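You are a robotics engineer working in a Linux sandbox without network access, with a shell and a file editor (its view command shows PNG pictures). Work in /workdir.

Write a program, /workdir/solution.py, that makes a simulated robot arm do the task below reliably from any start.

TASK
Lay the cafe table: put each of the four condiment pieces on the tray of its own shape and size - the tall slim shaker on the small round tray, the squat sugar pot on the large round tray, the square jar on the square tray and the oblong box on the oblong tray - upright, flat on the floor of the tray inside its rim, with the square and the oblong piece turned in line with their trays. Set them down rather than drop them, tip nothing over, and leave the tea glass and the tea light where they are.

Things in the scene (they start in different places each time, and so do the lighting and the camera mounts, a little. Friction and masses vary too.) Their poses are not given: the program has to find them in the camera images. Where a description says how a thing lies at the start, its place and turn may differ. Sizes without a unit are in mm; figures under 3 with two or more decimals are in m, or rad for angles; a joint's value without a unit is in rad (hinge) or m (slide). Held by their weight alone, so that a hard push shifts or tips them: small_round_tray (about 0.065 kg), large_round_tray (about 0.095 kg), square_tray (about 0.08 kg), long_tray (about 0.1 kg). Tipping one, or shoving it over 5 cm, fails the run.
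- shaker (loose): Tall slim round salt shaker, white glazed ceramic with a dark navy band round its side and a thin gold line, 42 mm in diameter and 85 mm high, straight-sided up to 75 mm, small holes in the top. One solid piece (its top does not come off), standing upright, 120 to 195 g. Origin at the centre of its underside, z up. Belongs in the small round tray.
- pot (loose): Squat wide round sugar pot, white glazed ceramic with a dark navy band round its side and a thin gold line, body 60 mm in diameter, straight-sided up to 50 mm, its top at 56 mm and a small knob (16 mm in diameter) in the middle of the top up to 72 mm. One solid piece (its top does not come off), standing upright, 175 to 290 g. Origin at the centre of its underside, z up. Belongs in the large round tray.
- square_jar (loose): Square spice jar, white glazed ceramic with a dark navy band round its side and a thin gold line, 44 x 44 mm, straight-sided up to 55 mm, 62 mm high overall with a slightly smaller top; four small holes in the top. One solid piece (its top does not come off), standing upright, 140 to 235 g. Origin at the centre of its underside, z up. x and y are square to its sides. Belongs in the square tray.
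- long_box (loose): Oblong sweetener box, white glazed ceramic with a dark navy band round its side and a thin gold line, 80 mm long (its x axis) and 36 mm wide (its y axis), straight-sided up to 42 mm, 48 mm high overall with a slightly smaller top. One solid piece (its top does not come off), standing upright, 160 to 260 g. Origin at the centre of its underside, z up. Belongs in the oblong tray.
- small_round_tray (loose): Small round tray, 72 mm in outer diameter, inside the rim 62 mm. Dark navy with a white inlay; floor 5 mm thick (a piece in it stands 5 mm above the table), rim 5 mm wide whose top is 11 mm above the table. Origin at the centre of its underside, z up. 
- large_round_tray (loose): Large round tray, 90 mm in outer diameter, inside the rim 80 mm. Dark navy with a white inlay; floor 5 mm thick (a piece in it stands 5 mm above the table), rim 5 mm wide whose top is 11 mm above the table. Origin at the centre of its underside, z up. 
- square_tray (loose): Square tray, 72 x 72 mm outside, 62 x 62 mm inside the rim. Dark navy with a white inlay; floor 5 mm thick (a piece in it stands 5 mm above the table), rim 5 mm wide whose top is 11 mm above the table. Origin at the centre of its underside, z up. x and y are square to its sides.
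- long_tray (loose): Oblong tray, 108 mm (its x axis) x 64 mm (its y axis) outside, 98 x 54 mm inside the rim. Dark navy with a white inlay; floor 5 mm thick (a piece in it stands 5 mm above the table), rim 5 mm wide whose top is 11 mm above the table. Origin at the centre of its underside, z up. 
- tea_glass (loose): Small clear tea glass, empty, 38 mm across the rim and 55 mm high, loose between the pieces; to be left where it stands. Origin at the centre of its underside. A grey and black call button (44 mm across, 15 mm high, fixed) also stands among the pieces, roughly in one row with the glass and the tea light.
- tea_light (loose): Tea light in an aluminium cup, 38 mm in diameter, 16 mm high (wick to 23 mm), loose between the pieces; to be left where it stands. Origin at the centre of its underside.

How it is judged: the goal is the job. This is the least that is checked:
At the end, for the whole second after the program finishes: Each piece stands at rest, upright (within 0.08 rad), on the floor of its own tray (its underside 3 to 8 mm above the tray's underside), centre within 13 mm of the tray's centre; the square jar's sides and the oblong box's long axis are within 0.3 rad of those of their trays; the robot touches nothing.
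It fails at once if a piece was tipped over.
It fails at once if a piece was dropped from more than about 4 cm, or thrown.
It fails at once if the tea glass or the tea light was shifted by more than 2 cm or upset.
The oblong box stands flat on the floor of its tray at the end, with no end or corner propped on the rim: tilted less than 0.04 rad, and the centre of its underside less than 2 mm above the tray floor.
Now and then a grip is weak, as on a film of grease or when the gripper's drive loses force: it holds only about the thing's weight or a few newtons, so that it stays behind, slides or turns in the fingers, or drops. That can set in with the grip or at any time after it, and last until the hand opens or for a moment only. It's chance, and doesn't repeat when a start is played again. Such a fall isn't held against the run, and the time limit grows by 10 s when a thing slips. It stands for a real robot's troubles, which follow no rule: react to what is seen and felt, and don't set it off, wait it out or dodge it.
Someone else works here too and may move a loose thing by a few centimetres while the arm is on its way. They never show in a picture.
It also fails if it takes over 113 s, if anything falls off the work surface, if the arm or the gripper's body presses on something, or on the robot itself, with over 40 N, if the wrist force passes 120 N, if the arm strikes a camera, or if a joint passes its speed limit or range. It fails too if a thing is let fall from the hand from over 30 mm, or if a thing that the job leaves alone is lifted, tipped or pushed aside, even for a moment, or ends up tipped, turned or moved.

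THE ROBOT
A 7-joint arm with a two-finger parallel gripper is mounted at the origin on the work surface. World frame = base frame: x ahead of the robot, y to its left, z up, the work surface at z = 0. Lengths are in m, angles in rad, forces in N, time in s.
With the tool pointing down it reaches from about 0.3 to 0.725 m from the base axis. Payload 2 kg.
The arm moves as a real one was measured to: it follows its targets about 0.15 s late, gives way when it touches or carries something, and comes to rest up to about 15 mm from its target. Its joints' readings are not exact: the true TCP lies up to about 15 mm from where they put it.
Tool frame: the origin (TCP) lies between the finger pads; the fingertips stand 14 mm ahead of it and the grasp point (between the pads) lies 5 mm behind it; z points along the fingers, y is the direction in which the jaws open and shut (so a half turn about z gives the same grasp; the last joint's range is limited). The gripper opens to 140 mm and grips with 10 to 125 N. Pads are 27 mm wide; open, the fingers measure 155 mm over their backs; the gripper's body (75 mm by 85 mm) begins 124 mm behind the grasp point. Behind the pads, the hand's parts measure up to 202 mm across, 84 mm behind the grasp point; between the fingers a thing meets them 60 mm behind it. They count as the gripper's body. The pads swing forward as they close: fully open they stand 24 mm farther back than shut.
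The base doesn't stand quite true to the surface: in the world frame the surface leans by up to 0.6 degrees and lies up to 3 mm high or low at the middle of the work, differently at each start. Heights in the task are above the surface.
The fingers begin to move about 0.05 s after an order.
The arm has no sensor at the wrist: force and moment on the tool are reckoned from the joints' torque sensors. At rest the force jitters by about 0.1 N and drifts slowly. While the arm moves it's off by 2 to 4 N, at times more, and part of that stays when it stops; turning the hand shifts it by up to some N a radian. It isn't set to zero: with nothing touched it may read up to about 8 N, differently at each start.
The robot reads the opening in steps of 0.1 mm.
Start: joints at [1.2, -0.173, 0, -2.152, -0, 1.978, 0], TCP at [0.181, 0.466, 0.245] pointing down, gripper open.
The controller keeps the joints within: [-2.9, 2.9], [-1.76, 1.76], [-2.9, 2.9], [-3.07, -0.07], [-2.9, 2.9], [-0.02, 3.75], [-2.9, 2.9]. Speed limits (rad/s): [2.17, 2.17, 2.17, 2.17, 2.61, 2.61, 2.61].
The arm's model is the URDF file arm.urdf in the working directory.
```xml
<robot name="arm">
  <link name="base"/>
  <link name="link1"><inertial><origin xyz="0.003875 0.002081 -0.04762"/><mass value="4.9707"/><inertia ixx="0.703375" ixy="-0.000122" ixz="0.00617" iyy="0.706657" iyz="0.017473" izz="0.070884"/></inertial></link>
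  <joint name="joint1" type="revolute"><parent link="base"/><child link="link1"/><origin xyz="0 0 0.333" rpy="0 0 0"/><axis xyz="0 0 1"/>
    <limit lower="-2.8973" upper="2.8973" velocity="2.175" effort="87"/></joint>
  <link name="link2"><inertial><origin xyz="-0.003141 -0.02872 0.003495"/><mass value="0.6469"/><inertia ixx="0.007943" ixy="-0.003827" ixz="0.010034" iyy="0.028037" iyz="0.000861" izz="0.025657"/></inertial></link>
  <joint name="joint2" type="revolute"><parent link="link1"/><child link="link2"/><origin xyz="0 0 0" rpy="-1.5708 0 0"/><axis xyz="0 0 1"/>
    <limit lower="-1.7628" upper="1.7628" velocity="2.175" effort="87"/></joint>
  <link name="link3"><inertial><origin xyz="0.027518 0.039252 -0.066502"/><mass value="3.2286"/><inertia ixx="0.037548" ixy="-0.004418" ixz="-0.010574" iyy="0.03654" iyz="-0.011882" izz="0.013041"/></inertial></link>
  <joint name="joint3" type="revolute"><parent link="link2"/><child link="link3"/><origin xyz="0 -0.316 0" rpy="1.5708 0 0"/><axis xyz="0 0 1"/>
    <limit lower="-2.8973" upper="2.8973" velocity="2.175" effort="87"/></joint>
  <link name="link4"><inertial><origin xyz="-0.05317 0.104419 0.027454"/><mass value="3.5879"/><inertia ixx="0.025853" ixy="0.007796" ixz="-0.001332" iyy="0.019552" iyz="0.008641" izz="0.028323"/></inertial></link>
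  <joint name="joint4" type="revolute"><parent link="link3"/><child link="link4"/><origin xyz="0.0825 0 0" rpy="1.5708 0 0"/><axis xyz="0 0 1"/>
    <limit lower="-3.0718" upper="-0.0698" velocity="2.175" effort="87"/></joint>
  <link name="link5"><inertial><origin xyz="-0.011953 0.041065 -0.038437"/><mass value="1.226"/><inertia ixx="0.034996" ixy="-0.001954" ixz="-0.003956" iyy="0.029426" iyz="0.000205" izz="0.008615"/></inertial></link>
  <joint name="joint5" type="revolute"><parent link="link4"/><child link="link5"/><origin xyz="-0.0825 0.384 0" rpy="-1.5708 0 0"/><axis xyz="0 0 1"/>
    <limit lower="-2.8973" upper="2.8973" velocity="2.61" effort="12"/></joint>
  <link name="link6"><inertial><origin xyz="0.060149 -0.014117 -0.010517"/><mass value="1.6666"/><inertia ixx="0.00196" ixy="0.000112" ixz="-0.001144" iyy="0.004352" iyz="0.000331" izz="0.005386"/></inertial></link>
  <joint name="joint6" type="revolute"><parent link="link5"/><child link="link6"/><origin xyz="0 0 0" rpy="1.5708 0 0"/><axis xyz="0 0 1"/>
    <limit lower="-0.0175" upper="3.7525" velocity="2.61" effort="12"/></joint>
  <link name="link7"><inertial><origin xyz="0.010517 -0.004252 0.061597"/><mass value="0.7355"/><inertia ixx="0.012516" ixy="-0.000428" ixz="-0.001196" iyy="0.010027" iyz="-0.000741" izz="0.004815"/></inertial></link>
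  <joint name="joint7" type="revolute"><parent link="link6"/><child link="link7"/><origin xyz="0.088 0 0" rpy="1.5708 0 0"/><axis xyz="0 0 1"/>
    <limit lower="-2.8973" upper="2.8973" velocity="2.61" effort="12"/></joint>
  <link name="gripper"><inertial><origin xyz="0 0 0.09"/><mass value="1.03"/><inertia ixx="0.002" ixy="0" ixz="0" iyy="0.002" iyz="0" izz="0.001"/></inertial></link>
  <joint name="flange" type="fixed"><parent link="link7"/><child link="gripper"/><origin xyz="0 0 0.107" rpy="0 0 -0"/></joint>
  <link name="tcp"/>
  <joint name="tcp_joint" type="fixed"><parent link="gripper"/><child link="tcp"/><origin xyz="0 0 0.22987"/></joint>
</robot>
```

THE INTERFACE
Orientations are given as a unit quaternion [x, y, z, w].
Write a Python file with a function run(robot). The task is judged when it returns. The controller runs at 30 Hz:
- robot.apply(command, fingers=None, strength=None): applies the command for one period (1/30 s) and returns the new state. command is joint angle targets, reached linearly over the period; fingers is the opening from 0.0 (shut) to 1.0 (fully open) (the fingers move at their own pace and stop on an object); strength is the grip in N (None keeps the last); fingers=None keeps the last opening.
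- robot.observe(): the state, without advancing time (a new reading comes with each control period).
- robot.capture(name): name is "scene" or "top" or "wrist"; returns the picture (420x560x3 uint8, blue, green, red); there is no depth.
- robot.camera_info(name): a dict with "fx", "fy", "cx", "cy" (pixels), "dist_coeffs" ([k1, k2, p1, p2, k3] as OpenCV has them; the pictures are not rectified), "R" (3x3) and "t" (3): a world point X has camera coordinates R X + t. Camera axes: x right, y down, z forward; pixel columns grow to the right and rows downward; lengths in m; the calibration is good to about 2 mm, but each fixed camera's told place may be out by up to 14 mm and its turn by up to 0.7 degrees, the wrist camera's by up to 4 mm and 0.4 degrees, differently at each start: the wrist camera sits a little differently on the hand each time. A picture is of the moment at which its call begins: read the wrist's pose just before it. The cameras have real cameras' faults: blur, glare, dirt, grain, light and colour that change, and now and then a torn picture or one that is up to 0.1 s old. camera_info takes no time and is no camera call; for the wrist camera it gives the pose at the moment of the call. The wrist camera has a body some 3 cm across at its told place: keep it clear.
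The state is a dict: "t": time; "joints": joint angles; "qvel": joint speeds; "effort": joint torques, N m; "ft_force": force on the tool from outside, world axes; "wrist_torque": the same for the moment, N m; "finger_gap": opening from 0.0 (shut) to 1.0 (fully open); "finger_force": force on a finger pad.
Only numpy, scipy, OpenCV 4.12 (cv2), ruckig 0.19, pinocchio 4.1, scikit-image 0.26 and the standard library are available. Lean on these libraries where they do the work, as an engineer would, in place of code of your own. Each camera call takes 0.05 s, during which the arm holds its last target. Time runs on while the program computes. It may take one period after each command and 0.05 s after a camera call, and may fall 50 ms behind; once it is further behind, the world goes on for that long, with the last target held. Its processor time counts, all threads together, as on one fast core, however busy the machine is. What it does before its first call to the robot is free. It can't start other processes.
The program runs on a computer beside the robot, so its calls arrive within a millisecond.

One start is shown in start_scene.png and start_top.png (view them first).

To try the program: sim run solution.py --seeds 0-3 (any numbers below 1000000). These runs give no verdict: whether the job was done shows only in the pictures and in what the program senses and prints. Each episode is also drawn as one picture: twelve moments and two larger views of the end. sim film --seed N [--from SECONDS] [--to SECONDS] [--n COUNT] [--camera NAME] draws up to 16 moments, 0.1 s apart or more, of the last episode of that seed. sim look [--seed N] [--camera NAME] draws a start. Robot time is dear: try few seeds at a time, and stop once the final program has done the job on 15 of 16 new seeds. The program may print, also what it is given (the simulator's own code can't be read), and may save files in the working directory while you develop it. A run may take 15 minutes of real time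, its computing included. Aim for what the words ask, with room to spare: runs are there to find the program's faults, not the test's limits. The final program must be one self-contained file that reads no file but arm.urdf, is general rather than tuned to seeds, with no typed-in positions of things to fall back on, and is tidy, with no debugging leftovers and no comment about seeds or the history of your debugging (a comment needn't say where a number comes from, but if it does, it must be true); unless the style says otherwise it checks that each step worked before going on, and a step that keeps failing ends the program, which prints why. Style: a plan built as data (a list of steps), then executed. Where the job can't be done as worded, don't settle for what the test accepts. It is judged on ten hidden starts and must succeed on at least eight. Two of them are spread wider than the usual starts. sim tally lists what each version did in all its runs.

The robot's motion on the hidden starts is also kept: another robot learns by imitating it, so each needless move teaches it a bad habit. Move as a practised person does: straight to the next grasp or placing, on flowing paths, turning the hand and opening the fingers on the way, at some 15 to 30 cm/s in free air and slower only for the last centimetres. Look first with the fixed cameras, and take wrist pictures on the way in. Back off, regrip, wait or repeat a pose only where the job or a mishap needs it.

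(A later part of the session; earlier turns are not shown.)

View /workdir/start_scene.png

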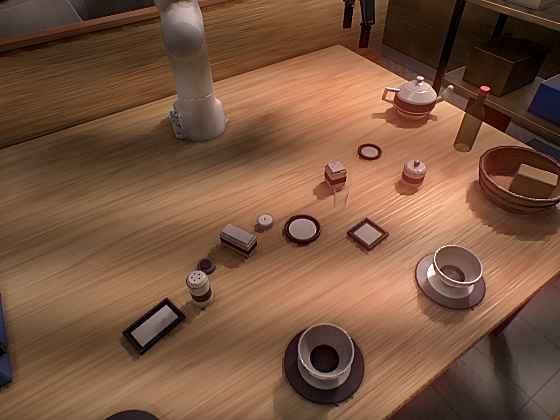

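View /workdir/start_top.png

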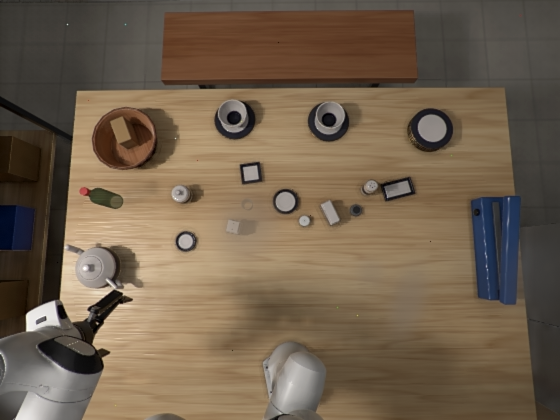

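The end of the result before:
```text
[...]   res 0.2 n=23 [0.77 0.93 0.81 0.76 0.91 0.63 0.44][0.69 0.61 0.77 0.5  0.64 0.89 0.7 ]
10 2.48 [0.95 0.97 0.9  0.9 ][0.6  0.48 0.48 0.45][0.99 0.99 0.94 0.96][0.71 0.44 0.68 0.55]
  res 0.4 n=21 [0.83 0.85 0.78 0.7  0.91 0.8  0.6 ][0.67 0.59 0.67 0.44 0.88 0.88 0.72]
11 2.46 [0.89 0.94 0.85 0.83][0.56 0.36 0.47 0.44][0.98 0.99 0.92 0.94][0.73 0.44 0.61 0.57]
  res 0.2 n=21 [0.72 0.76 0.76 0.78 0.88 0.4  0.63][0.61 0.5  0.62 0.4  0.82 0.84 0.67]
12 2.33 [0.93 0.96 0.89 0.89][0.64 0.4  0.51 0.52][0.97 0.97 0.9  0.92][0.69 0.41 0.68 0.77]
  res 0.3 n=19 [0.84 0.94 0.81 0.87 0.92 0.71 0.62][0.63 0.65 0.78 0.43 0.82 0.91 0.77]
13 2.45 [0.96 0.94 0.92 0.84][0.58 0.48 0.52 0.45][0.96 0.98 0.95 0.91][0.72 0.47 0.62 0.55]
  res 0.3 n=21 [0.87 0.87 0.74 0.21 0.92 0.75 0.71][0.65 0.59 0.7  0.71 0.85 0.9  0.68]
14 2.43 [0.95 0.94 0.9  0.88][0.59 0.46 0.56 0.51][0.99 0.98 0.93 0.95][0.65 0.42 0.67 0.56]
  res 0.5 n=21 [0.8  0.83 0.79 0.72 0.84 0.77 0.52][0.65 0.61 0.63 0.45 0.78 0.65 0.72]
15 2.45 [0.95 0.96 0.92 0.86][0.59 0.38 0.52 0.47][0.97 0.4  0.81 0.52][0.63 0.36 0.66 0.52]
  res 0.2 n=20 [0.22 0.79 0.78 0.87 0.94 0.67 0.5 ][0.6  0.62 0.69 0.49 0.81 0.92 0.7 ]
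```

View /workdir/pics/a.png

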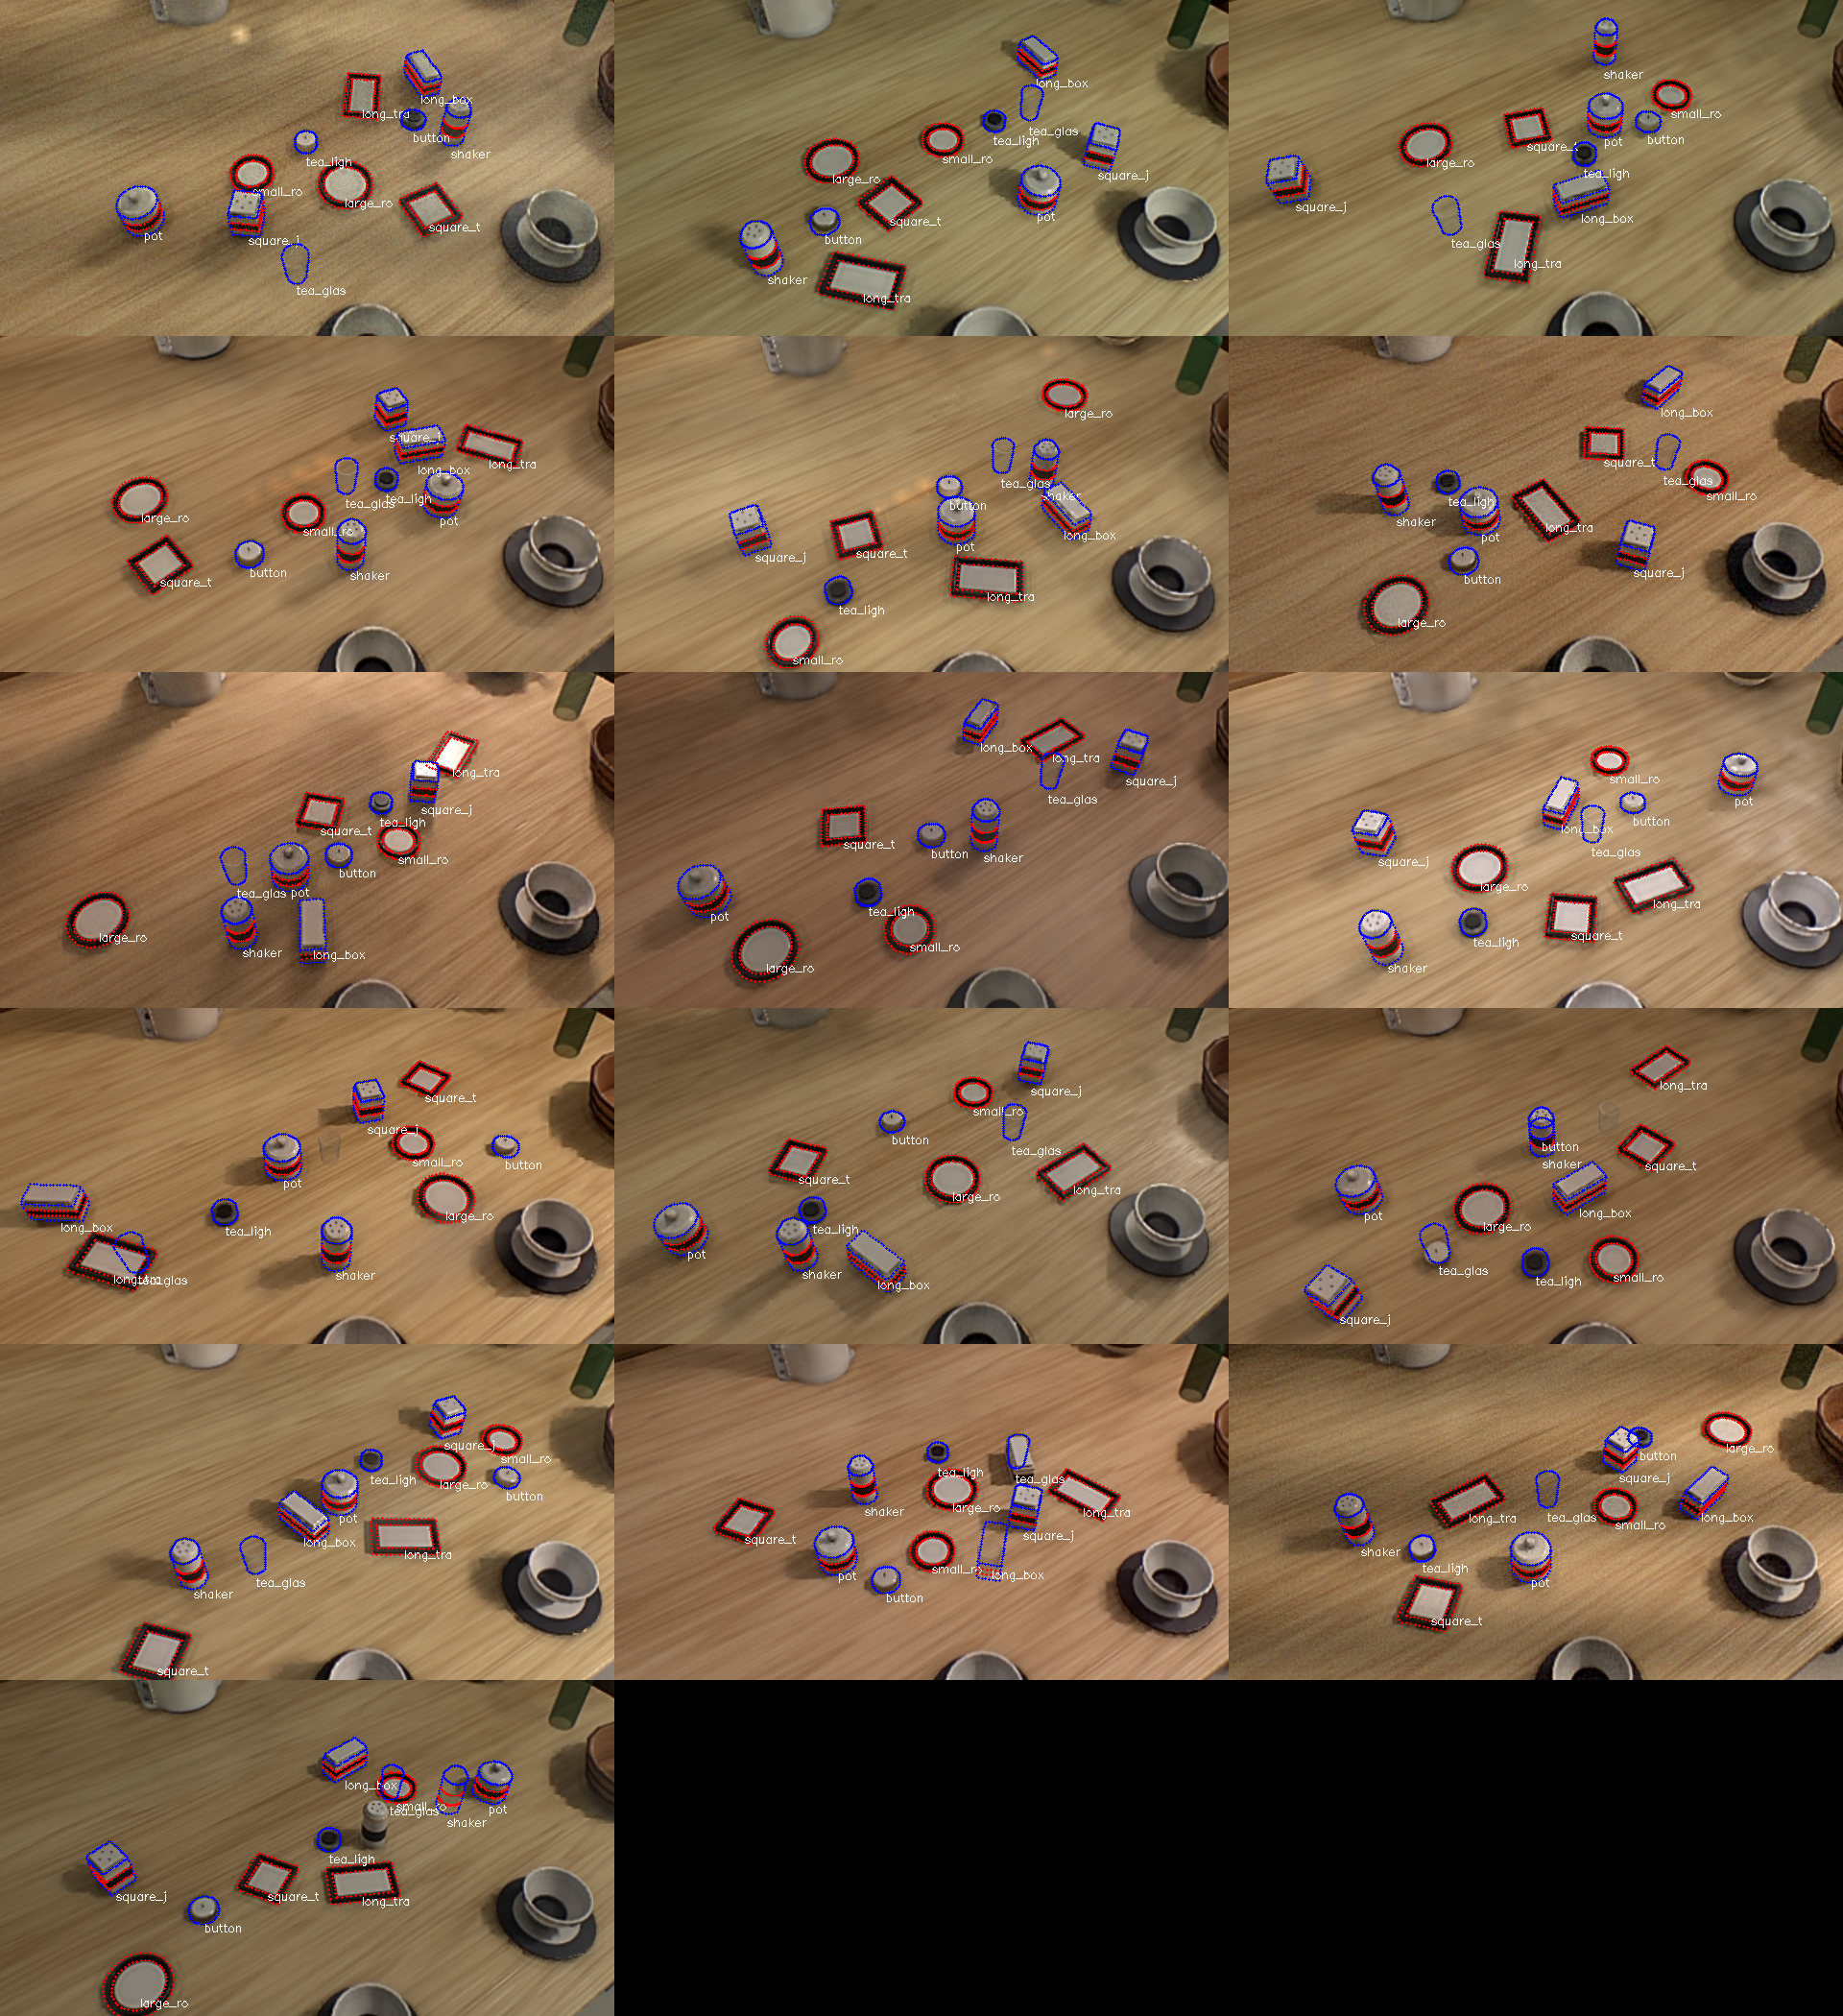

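```bash
cd /workdir; python3 - <<'E'
s=open('dev/vision.py').read()
a=s.index('def blobs'); b=s.index('def register')
s=s[:a]+'''def blobs(view, z, count):
    """The most marked places within reach at which something differs in tint from the wood."""
    tint = cv2.resize(view.channels[TINT], None, fx=0.5, fy=0.5, interpolation=cv2.INTER_AREA)
    wood = cv2.medianBlur(np.uint8(np.clip(tint * 150 + 200, 0, 255)), 31) / 150 - 200 / 150
    spots = np.clip((tint - wood) / view.contrast, 0, 0.5) * view.clear[::2, ::2]
    peaks = peak_local_max(cv2.GaussianBlur(spots, (0, 0), 2.6), min_distance=3, threshold_abs=0.01)
    places = view.on_plane(peaks[:, ::-1] * 2 + 0.5, z)
    return places[in_reach(places)][:count, :2]

def body(shape, pose):
    return transform(pose, np.vstack([shape.ring(z)[0] for z in (0.0, shape.side)] + [shape.ring(shape.top, shape.inset)[0], shape.height * UP]))

def assign(names, places, views):
    """Gives each name the place that suits it best, no place twice: {name: (score, pose)}."""
    ranked = sorted(((*search(SHAPES[n], upright(*p), views, 0.018, 0.003, all_turns(SHAPES[n])), n)
                     for n in names for p in places), key=lambda match: -match[0])
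    result = {}; global LAST; LAST=ranked
    for score, pose, name in ranked:
        if name not in result and all(np.linalg.norm(pose.translation - p.translation) > 0.04 for _, p in result.values()):
            result[name] = score, refine(SHAPES[name], pose, views, standing(SHAPES[name]))[0]
    return result

'''+s[b:]
s=s.replace('''            span = np.percentile(channel[::4, ::4], 99.5) - np.median(channel[::8, ::8])
            weak = WEAK[0] * np.clip(span, 0.15, 0.5) if weak < 1 else WEAK[1]
''','').replace('''        for channel, weak in zip(self.channels, (0.6, 1.5)):''','''        tint = self.channels[TINT][::6, ::6]
        self.contrast = float(np.clip(-np.median(tint), 0.15, 0.6))
        for channel, weak in zip(self.channels, (WEAK[0] * self.contrast, WEAK[1])):''').replace('step=0.2)','step=0.3)')
open('dev/vision.py','w').write(s)
s=open('dev/t_fix.py').read()
a=s.index('def survey'); b=s.index("if __name__")
s=s[:a]+'''def survey(d):
    views=top,scene=[View(np.median(d[n][1],axis=0).astype(np.uint8),d[n][0],1.2) for n in('top','scene')]
    of=lambda k:[n for n in SHAPES if SHAPES[n].kind==k]
    log=f'{top.contrast:.2f} {scene.contrast:.2f} '
    def rep(a):
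        nonlocal log
        for n in a: log+=f"{n[:2]}{n[-2:]} {a[n][0]:.2f}/{max([0]+[s for s,p,m in V.LAST if m==n and np.linalg.norm(p.translation-a[n][1].translation)>.04]):.2f} "
    a=assign(of('tray'),blobs(top,.005,12),[top]);rep(a)
    S=[{n:p for n,(s,p) in a.items()}]
    S.append({n:refine(SHAPES[n],search(SHAPES[n],p,[scene],.045,.003)[1],[scene],standing(SHAPES[n]))[0] for n,p in S[0].items()})
    r=register(views,S); log+=f'res {abs(r[12:]).max():.1f}\\n     '
    poses={n:refine(SHAPES[n],search(SHAPES[n],S[0][n],views,.024,.003)[1],views,standing(SHAPES[n]))[0] for n in S[0]}
    for kind,z,c in (('piece',.045,8),('other',.01,4),('glass',.03,6)):
        for v in views:
            for n,p in poses.items(): v.hide(body(SHAPES[n],p),1)
        pl=[]
        for p in np.vstack([blobs(v,z,c) for v in views]):
            if all(np.linalg.norm(p-q)>.015 for q in pl): pl.append(p)
        a=assign(of(kind),pl,views);rep(a); poses.update({n:p for n,(s,p) in a.items()})
    return views,poses,log
'''+s[b:]
open('dev/t_fix.py','w').write(s)
E
python3 dev/t_fix.py
cat > dev/t_w.py <<'E'
import sys,pickle,time; sys.path.insert(0,'dev')
from t_fix import *
views,poses,_=survey(pickle.load(open('data/fix_0.pkl','rb')))
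log,pics=pickle.load(open('data/p1_0.pkl','rb'))
ims=[];prof={}
for _,s,c,im in pics[2:13]:
    t=time.time();v=View(im,c,2.5);t=time.time()-t
    out=cv2.resize(cv2.undistort(im,v.K,c['dist_coeffs']),None,fx=1.2,fy=1.2); print('--',round(t*1000),v.contrast)
    for n,p in poses.items():
        sh=SHAPES[n]; u=v.project(p.act(sh.side*UP))
        if sh.kind in('tray','piece') and 20<u[0]<540 and 20<u[1]<250:
            t=time.time();sc,q=search(sh,p,[v],.03,.003); q,f,vis=refine(sh,q,[v],standing(sh,.02));t=time.time()-t
            print(f'{n:18}',round(t*1000),f'{sc:.2f} {f:.2f} {vis:.2f}',(q.translation-p.translation)*1000,round(yaw_of(q)-yaw_of(p),3)); draw(out,v,sh,q,1.2)
    ims.append(out[:380])
ims.append(ims[0]*0)
cv2.imwrite('pics/b.png',np.vstack([np.hstack(ims[i:i+3]) for i in range(0,12,3)]))
E
python3 dev/t_w.py
```

View /workdir/pics/b.png

```text
0 1.33 0.31 0.48 smay 0.97/0.61 laay 0.97/0.49 sqay 0.86/0.54 loay 0.85/0.47 res 0.6
     poot 0.86/0.65 sqar 0.79/0.68 loox 0.74/0.59 sher 0.74/0.67 teht 0.91/0.89 buon 0.88/0.83 tess 0.78/0.20 
1 1.13 0.26 0.45 laay 0.97/0.38 smay 0.95/0.61 loay 0.83/0.42 sqay 0.81/0.50 res 0.4
     sher 0.86/0.63 poot 0.84/0.59 sqar 0.80/0.71 loox 0.79/0.46 teht 0.96/0.89 buon 0.80/0.95 tess 0.67/0.28 
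2 0.99 0.37 0.48 laay 0.98/0.39 smay 0.97/0.59 sqay 0.91/0.50 loay 0.81/0.47 res 0.7
     poot 0.87/0.65 sher 0.85/0.59 sqar 0.80/0.79 loox 0.74/0.54 teht 0.93/0.85 buon 0.75/0.88 tess 0.76/0.33 
3 0.98 0.35 0.54 laay 0.98/0.42 smay 0.98/0.58 loay 0.89/0.45 sqay 0.84/0.52 res 0.3
     loox 0.84/0.45 poot 0.81/0.63 sqar 0.79/0.68 sher 0.75/0.69 teht 0.95/0.91 buon 0.73/0.93 tess 0.82/0.21 
4 0.98 0.37 0.50 laay 0.97/0.36 smay 0.96/0.63 sqay 0.91/0.49 loay 0.87/0.47 res 0.4
     poot 0.88/0.60 loox 0.80/0.43 sher 0.80/0.70 sqar 0.77/0.74 teht 0.95/0.93 buon 0.85/0.95 tess 0.82/0.17 
5 1.03 0.20 0.58 laay 0.96/0.43 smay 0.95/0.58 loay 0.92/0.46 sqay 0.90/0.53 res 0.6
     poot 0.90/0.66 sher 0.84/0.65 sqar 0.81/0.76 loox 0.79/0.49 teht 0.92/0.84 buon 0.68/0.88 tess 0.46/0.29 
6 0.96 0.35 0.57 laay 0.98/0.40 smay 0.97/0.59 sqay 0.87/0.51 loay 0.79/0.46 res 0.5
     poot 0.85/0.58 loox 0.83/0.45 sher 0.83/0.69 sqar 0.75/0.67 teht 0.91/0.81 buon 0.63/0.87 tess 0.70/0.32 
7 1.0 0.39 0.54 laay 0.98/0.50 smay 0.98/0.61 loay 0.92/0.47 sqay 0.85/0.52 res 0.3
     sher 0.86/0.61 poot 0.85/0.56 loox 0.76/0.57 sqar 0.76/0.69 teht 0.94/0.90 buon 0.82/0.91 tess 0.65/0.19 
8 0.97 0.39 0.44 smay 0.97/0.59 laay 0.97/0.63 sqay 0.92/0.52 loay 0.76/0.49 res 0.4
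     loox 0.87/0.41 sher 0.84/0.68 poot 0.84/0.65 sqar 0.81/0.72 teht 0.94/0.88 buon 0.80/0.93 tess 0.69/0.21 
9 1.02 0.25 0.60 smay 0.96/0.59 laay 0.96/0.44 loay 0.92/0.46 sqay 0.91/0.59 res 0.2
     poot 0.94/0.64 sqar 0.86/0.81 loox 0.79/0.47 sher 0.77/0.75 teht 0.92/0.68 buon 0.66/0.89 tess 0.50/0.33 
10 0.97 0.31 0.50 laay 0.97/0.51 smay 0.97/0.61 sqay 0.92/0.52 loay 0.92/0.47 res 0.4
     sher 0.86/0.70 poot 0.86/0.61 sqar 0.78/0.70 loox 0.72/0.46 teht 0.93/0.90 buon 0.84/0.92 tess 0.68/0.23 
11 1.01 0.17 0.59 laay 0.95/0.36 smay 0.91/0.57 sqay 0.89/0.45 loay 0.66/0.48 res 0.2
     poot 0.83/0.57 loox 0.81/0.43 sqar 0.76/0.67 sher 0.63/0.66 teht 0.94/0.85 buon 0.64/0.88 tess 0.62/0.29 
12 0.93 0.36 0.51 laay 0.96/0.41 smay 0.96/0.65 loay 0.88/0.48 sqay 0.85/0.52 res 0.4
     poot 0.92/0.67 loox 0.88/0.44 sher 0.85/0.65 sqar 0.82/0.78 teht 0.93/0.85 buon 0.74/0.93 tess 0.68/0.20 
13 1.06 0.32 0.52 smay 0.97/0.58 laay 0.96/0.48 sqay 0.91/0.57 loay 0.90/0.47 res 0.3
     sher 0.90/0.67 poot 0.89/0.62 sqar 0.75/0.73 loox 0.72/0.50 teht 0.94/0.88 buon 0.74/0.92 tess 0.55/0.43 
14 1.0 0.29 0.54 smay 0.96/0.61 laay 0.95/0.45 loay 0.91/0.46 sqay 0.84/0.61 res 0.5
     poot 0.85/0.64 sher 0.82/0.67 sqar 0.80/0.66 loox 0.68/0.46 buon 0.91/0.65 teht 0.81/0.91 tess 0.58/0.25 
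15 1.05 0.35 0.48 laay 0.97/0.38 smay 0.96/0.59 sqay 0.90/0.51 loay 0.73/0.48 res 0.4
     loox 0.89/0.51 poot 0.82/0.65 sqar 0.80/0.72 sher 0.77/0.63 teht 0.95/0.83 buon 0.68/0.94 tess 0.56/0.25 
-- 28 0.30638647079467773
long_tray          5 0.95 1.00 1.00 [ 10.47 -10.82   8.01] 0.008
long_box           6 0.87 0.99 1.00 [  7.98 -10.58  10.69] 0.009
-- 18 0.33852434158325195
long_tray          5 0.94 0.95 0.75 [ 11.42 -13.53   4.97] 0.001
-- 13 0.3137369155883789
square_tray        5 0.95 0.98 1.00 [  7.87 -13.5    7.99] 0.012
shaker             5 0.96 0.89 1.00 [  8.21 -14.96  -2.74] -0.0
-- 13 0.33154964447021484
square_tray        5 0.92 0.80 0.67 [  7.43 -11.88   9.63] 0.016
shaker             5 0.95 0.89 1.00 [  7.56 -13.39   1.53] 0.0
-- 15 0.2897953987121582
large_round_tray   5 0.97 0.96 1.00 [  5.29 -12.93   5.45] -0.0
shaker             6 0.78 0.73 1.00 [ 5.51 -8.15 -3.93] 0.0
-- 13 0.25928449630737305
small_round_tray   5 0.97 0.97 0.87 [  9.12 -13.43  -0.33] 0.0
long_tray          4 0.92 0.95 1.00 [ 5.67 -8.32  1.37] 0.014
-- 18 0.24138927459716797
long_tray          5 0.81 0.46 1.00 [ 5.16 -5.24  0.27] 0.008
-- 13 0.27818870544433594
long_tray          5 0.94 0.96 1.00 [  7.75 -11.9    5.89] 0.01
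long_box           5 0.95 0.91 1.00 [  5.67 -11.95  10.25] 0.016
-- 28 0.30600690841674805
small_round_tray   5 0.97 0.95 1.00 [  3.97 -12.54  -0.45] -0.0
large_round_tray   4 0.89 0.88 1.00 [ 5.66 -8.71 -2.97] -0.0
long_tray          5 0.80 0.75 0.62 [ 1.44 -6.88 -5.23] 0.017
-- 13 0.3163151741027832
square_jar         6 0.96 0.86 1.00 [  0.59 -13.47   4.07] 0.009
-- 41 0.31118083000183105
small_round_tray   5 0.94 0.82 1.00 [-0.39 -7.63 -7.67] 0.0
pot                6 0.91 0.85 1.00 [  0.91 -10.92   6.97] -0.0
square_jar         6 0.90 0.93 1.00 [-0.24 -9.55  1.66] 0.005
```

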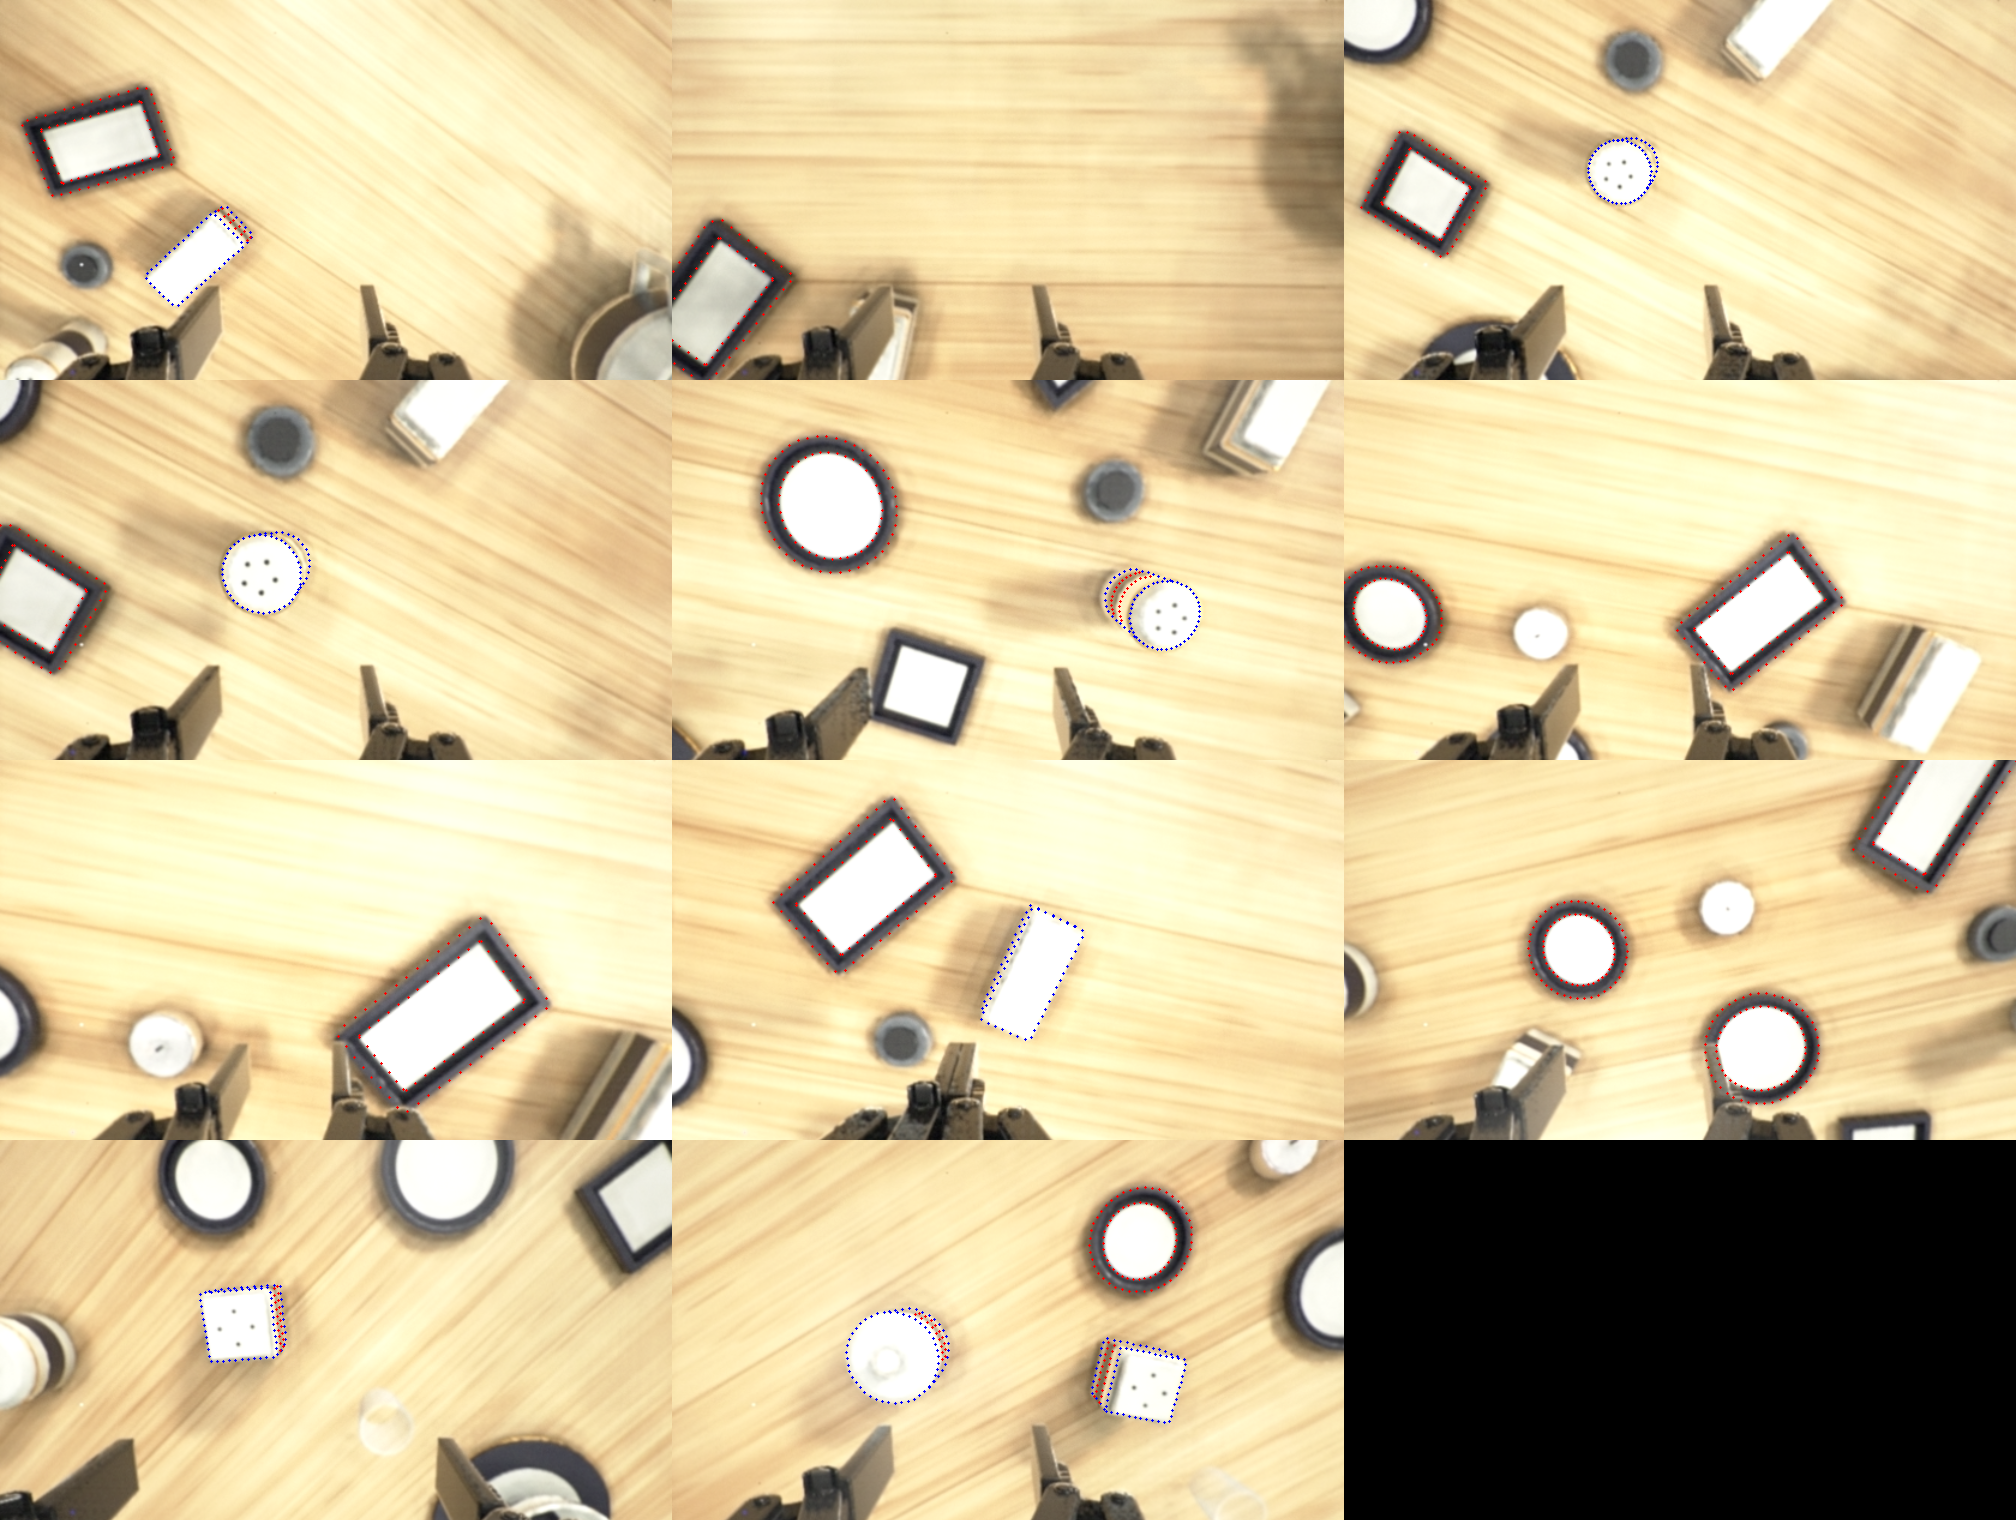

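```bash
cd /workdir; cat > dev/t_geo.py <<'E'
import sys,pickle,time; sys.path.insert(0,'dev')
from t_fix import *
from scipy.ndimage import map_coordinates as mc
np.set_printoptions(precision=2,suppress=True,linewidth=250)
side={};rad={}
for i in range(16):
    d=pickle.load(open(f'data/fix_{i}.pkl','rb')); views,poses,_=survey(d)
    v=views[1]
    for n,p in poses.items():
        sh=SHAPES[n]
        if sh.kind=='piece':
            row=[]
            for z in np.arange(0,sh.side+.006,.001):
                P,N=sh.ring(z); e=p.actInv(v.eye)-P; k=(e*N).sum(1)/np.linalg.norm(e,axis=1)>.4
                u=v.project(transform(p,P[k])); row.append([mc(c,u[:,::-1].T,order=1).mean() for c in (v.channels[0],np.exp(v.channels[1]))])
            side.setdefault(n,[]).append(row)
        if sh.kind=='tray':
            t=views[0];row=[]
            for ins in np.arange(-.006,.016,.0005):
                P,N=sh.ring(.005 if ins>.004 else .009,0); P=P-N*ins
                if not sh.round:
                    T=N[:,[1,0,2]]; k=abs((P*T).sum(1))<abs(T[:,:2])@np.array(sh.half)-.016; P=P[k]
                row.append(mc(np.exp(t.channels[1]),t.project(transform(p,P))[:,::-1].T,order=3).mean())
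            rad.setdefault(n,[]).append(row)
for n,r in side.items():
    r=np.nanmean(r,0); g=np.gradient(r[:,1]); print(n,'band',g[3:-12].argmin()+3,g[15:-5].argmax()+15); print(r[:,1].round().astype(int)); print(r[-16:,0])
for n,r in rad.items():
    r=np.mean(r,0); x=np.arange(-6,16,.5); g=np.gradient(r); a=np.clip(-g,0,None)*(x<4); b=np.clip(g,0,None)*(x>4)
    print(n,(a**2@x)/(a**2).sum(),(b**2@x)/(b**2).sum())
E
python3 dev/t_geo.py 2>&1 | grep -v Warn
```

```text
  u=v.project(transform(p,P[k])); row.append([mc(c,u[:,::-1].T,order=1).mean() for c in (v.channels[0],np.exp(v.channels[1]))])
  ret = ret.dtype.type(ret / rcount)
pot band 14 33
[ 86  85  86  87  89  92  95  97  99 100 100  96  89  78  64  51  40  32  29  28  29  31  32  32  32  31  30  30  31  33  40  50  63  79  95 108 118 121 121 119 116 113 109 106 102 100 101 103 110 117 125 132 137 140 143 144]
[-0.35 -0.37 -0.4  -0.42 -0.43 -0.44 -0.44 -0.42 -0.38 -0.34 -0.3  -0.27 -0.24 -0.22 -0.21 -0.2 ]
square_jar band 17 36
[ 82  82  84  86  88  90  92  94  97  99 102 103 104 103  99  90  78  64  51  41  35  32  33  34  35  35  36  35  34  34  34  35  39  46  57  71  87 101 113 120 122 121 120 118 116 113 111 109 107 107 109 113 119 125 127 125 120 113 107 103 102]
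[-0.4  -0.41 -0.43 -0.43 -0.43 -0.42 -0.39 -0.36 -0.33 -0.3  -0.29 -0.29 -0.3  -0.3  -0.3  -0.29]
long_box band 12 27
[ 77  77  79  82  86  89  92  94  95  93  88  78  66  53  42  34  30  28  27  27  27  28  29  31  36  45  58  73  88 100 109 114 115 113 109 105 102 101 102 106 113 120 124 123 117 110 103 100]
[-0.35 -0.38 -0.4  -0.42 -0.44 -0.44 -0.43 -0.4  -0.37 -0.33 -0.3  -0.29 -0.29 -0.3  -0.31 -0.31]
shaker band 22 46
[ 85  86  87  88  90  92  94  96  97  99 101 103 105 107 109 111 112 112 111 106  97  84  69  54  43  36  32  31  32  33  34  36  36  37  37  37  36  35  34  33  32  32  34  39  47  59  74  90 103 113 119 120 120 118 116 115 114 113 112 112 111 111
 111 111 111 111 111 110 109 107 105 101  97  94  93  97 104 112 120 124 126]
[-0.34 -0.34 -0.35 -0.36 -0.38 -0.4  -0.43 -0.45 -0.47 -0.47 -0.45 -0.41 -0.36 -0.32 -0.28 -0.26]
small_round_tray 0.29539438747609903 10.421308622500307
large_round_tray 0.0691712897985557 10.332885910893706
square_tray -0.4373608518111149 10.31961895829218
long_tray -0.5341987083733862 10.325782552242842
```

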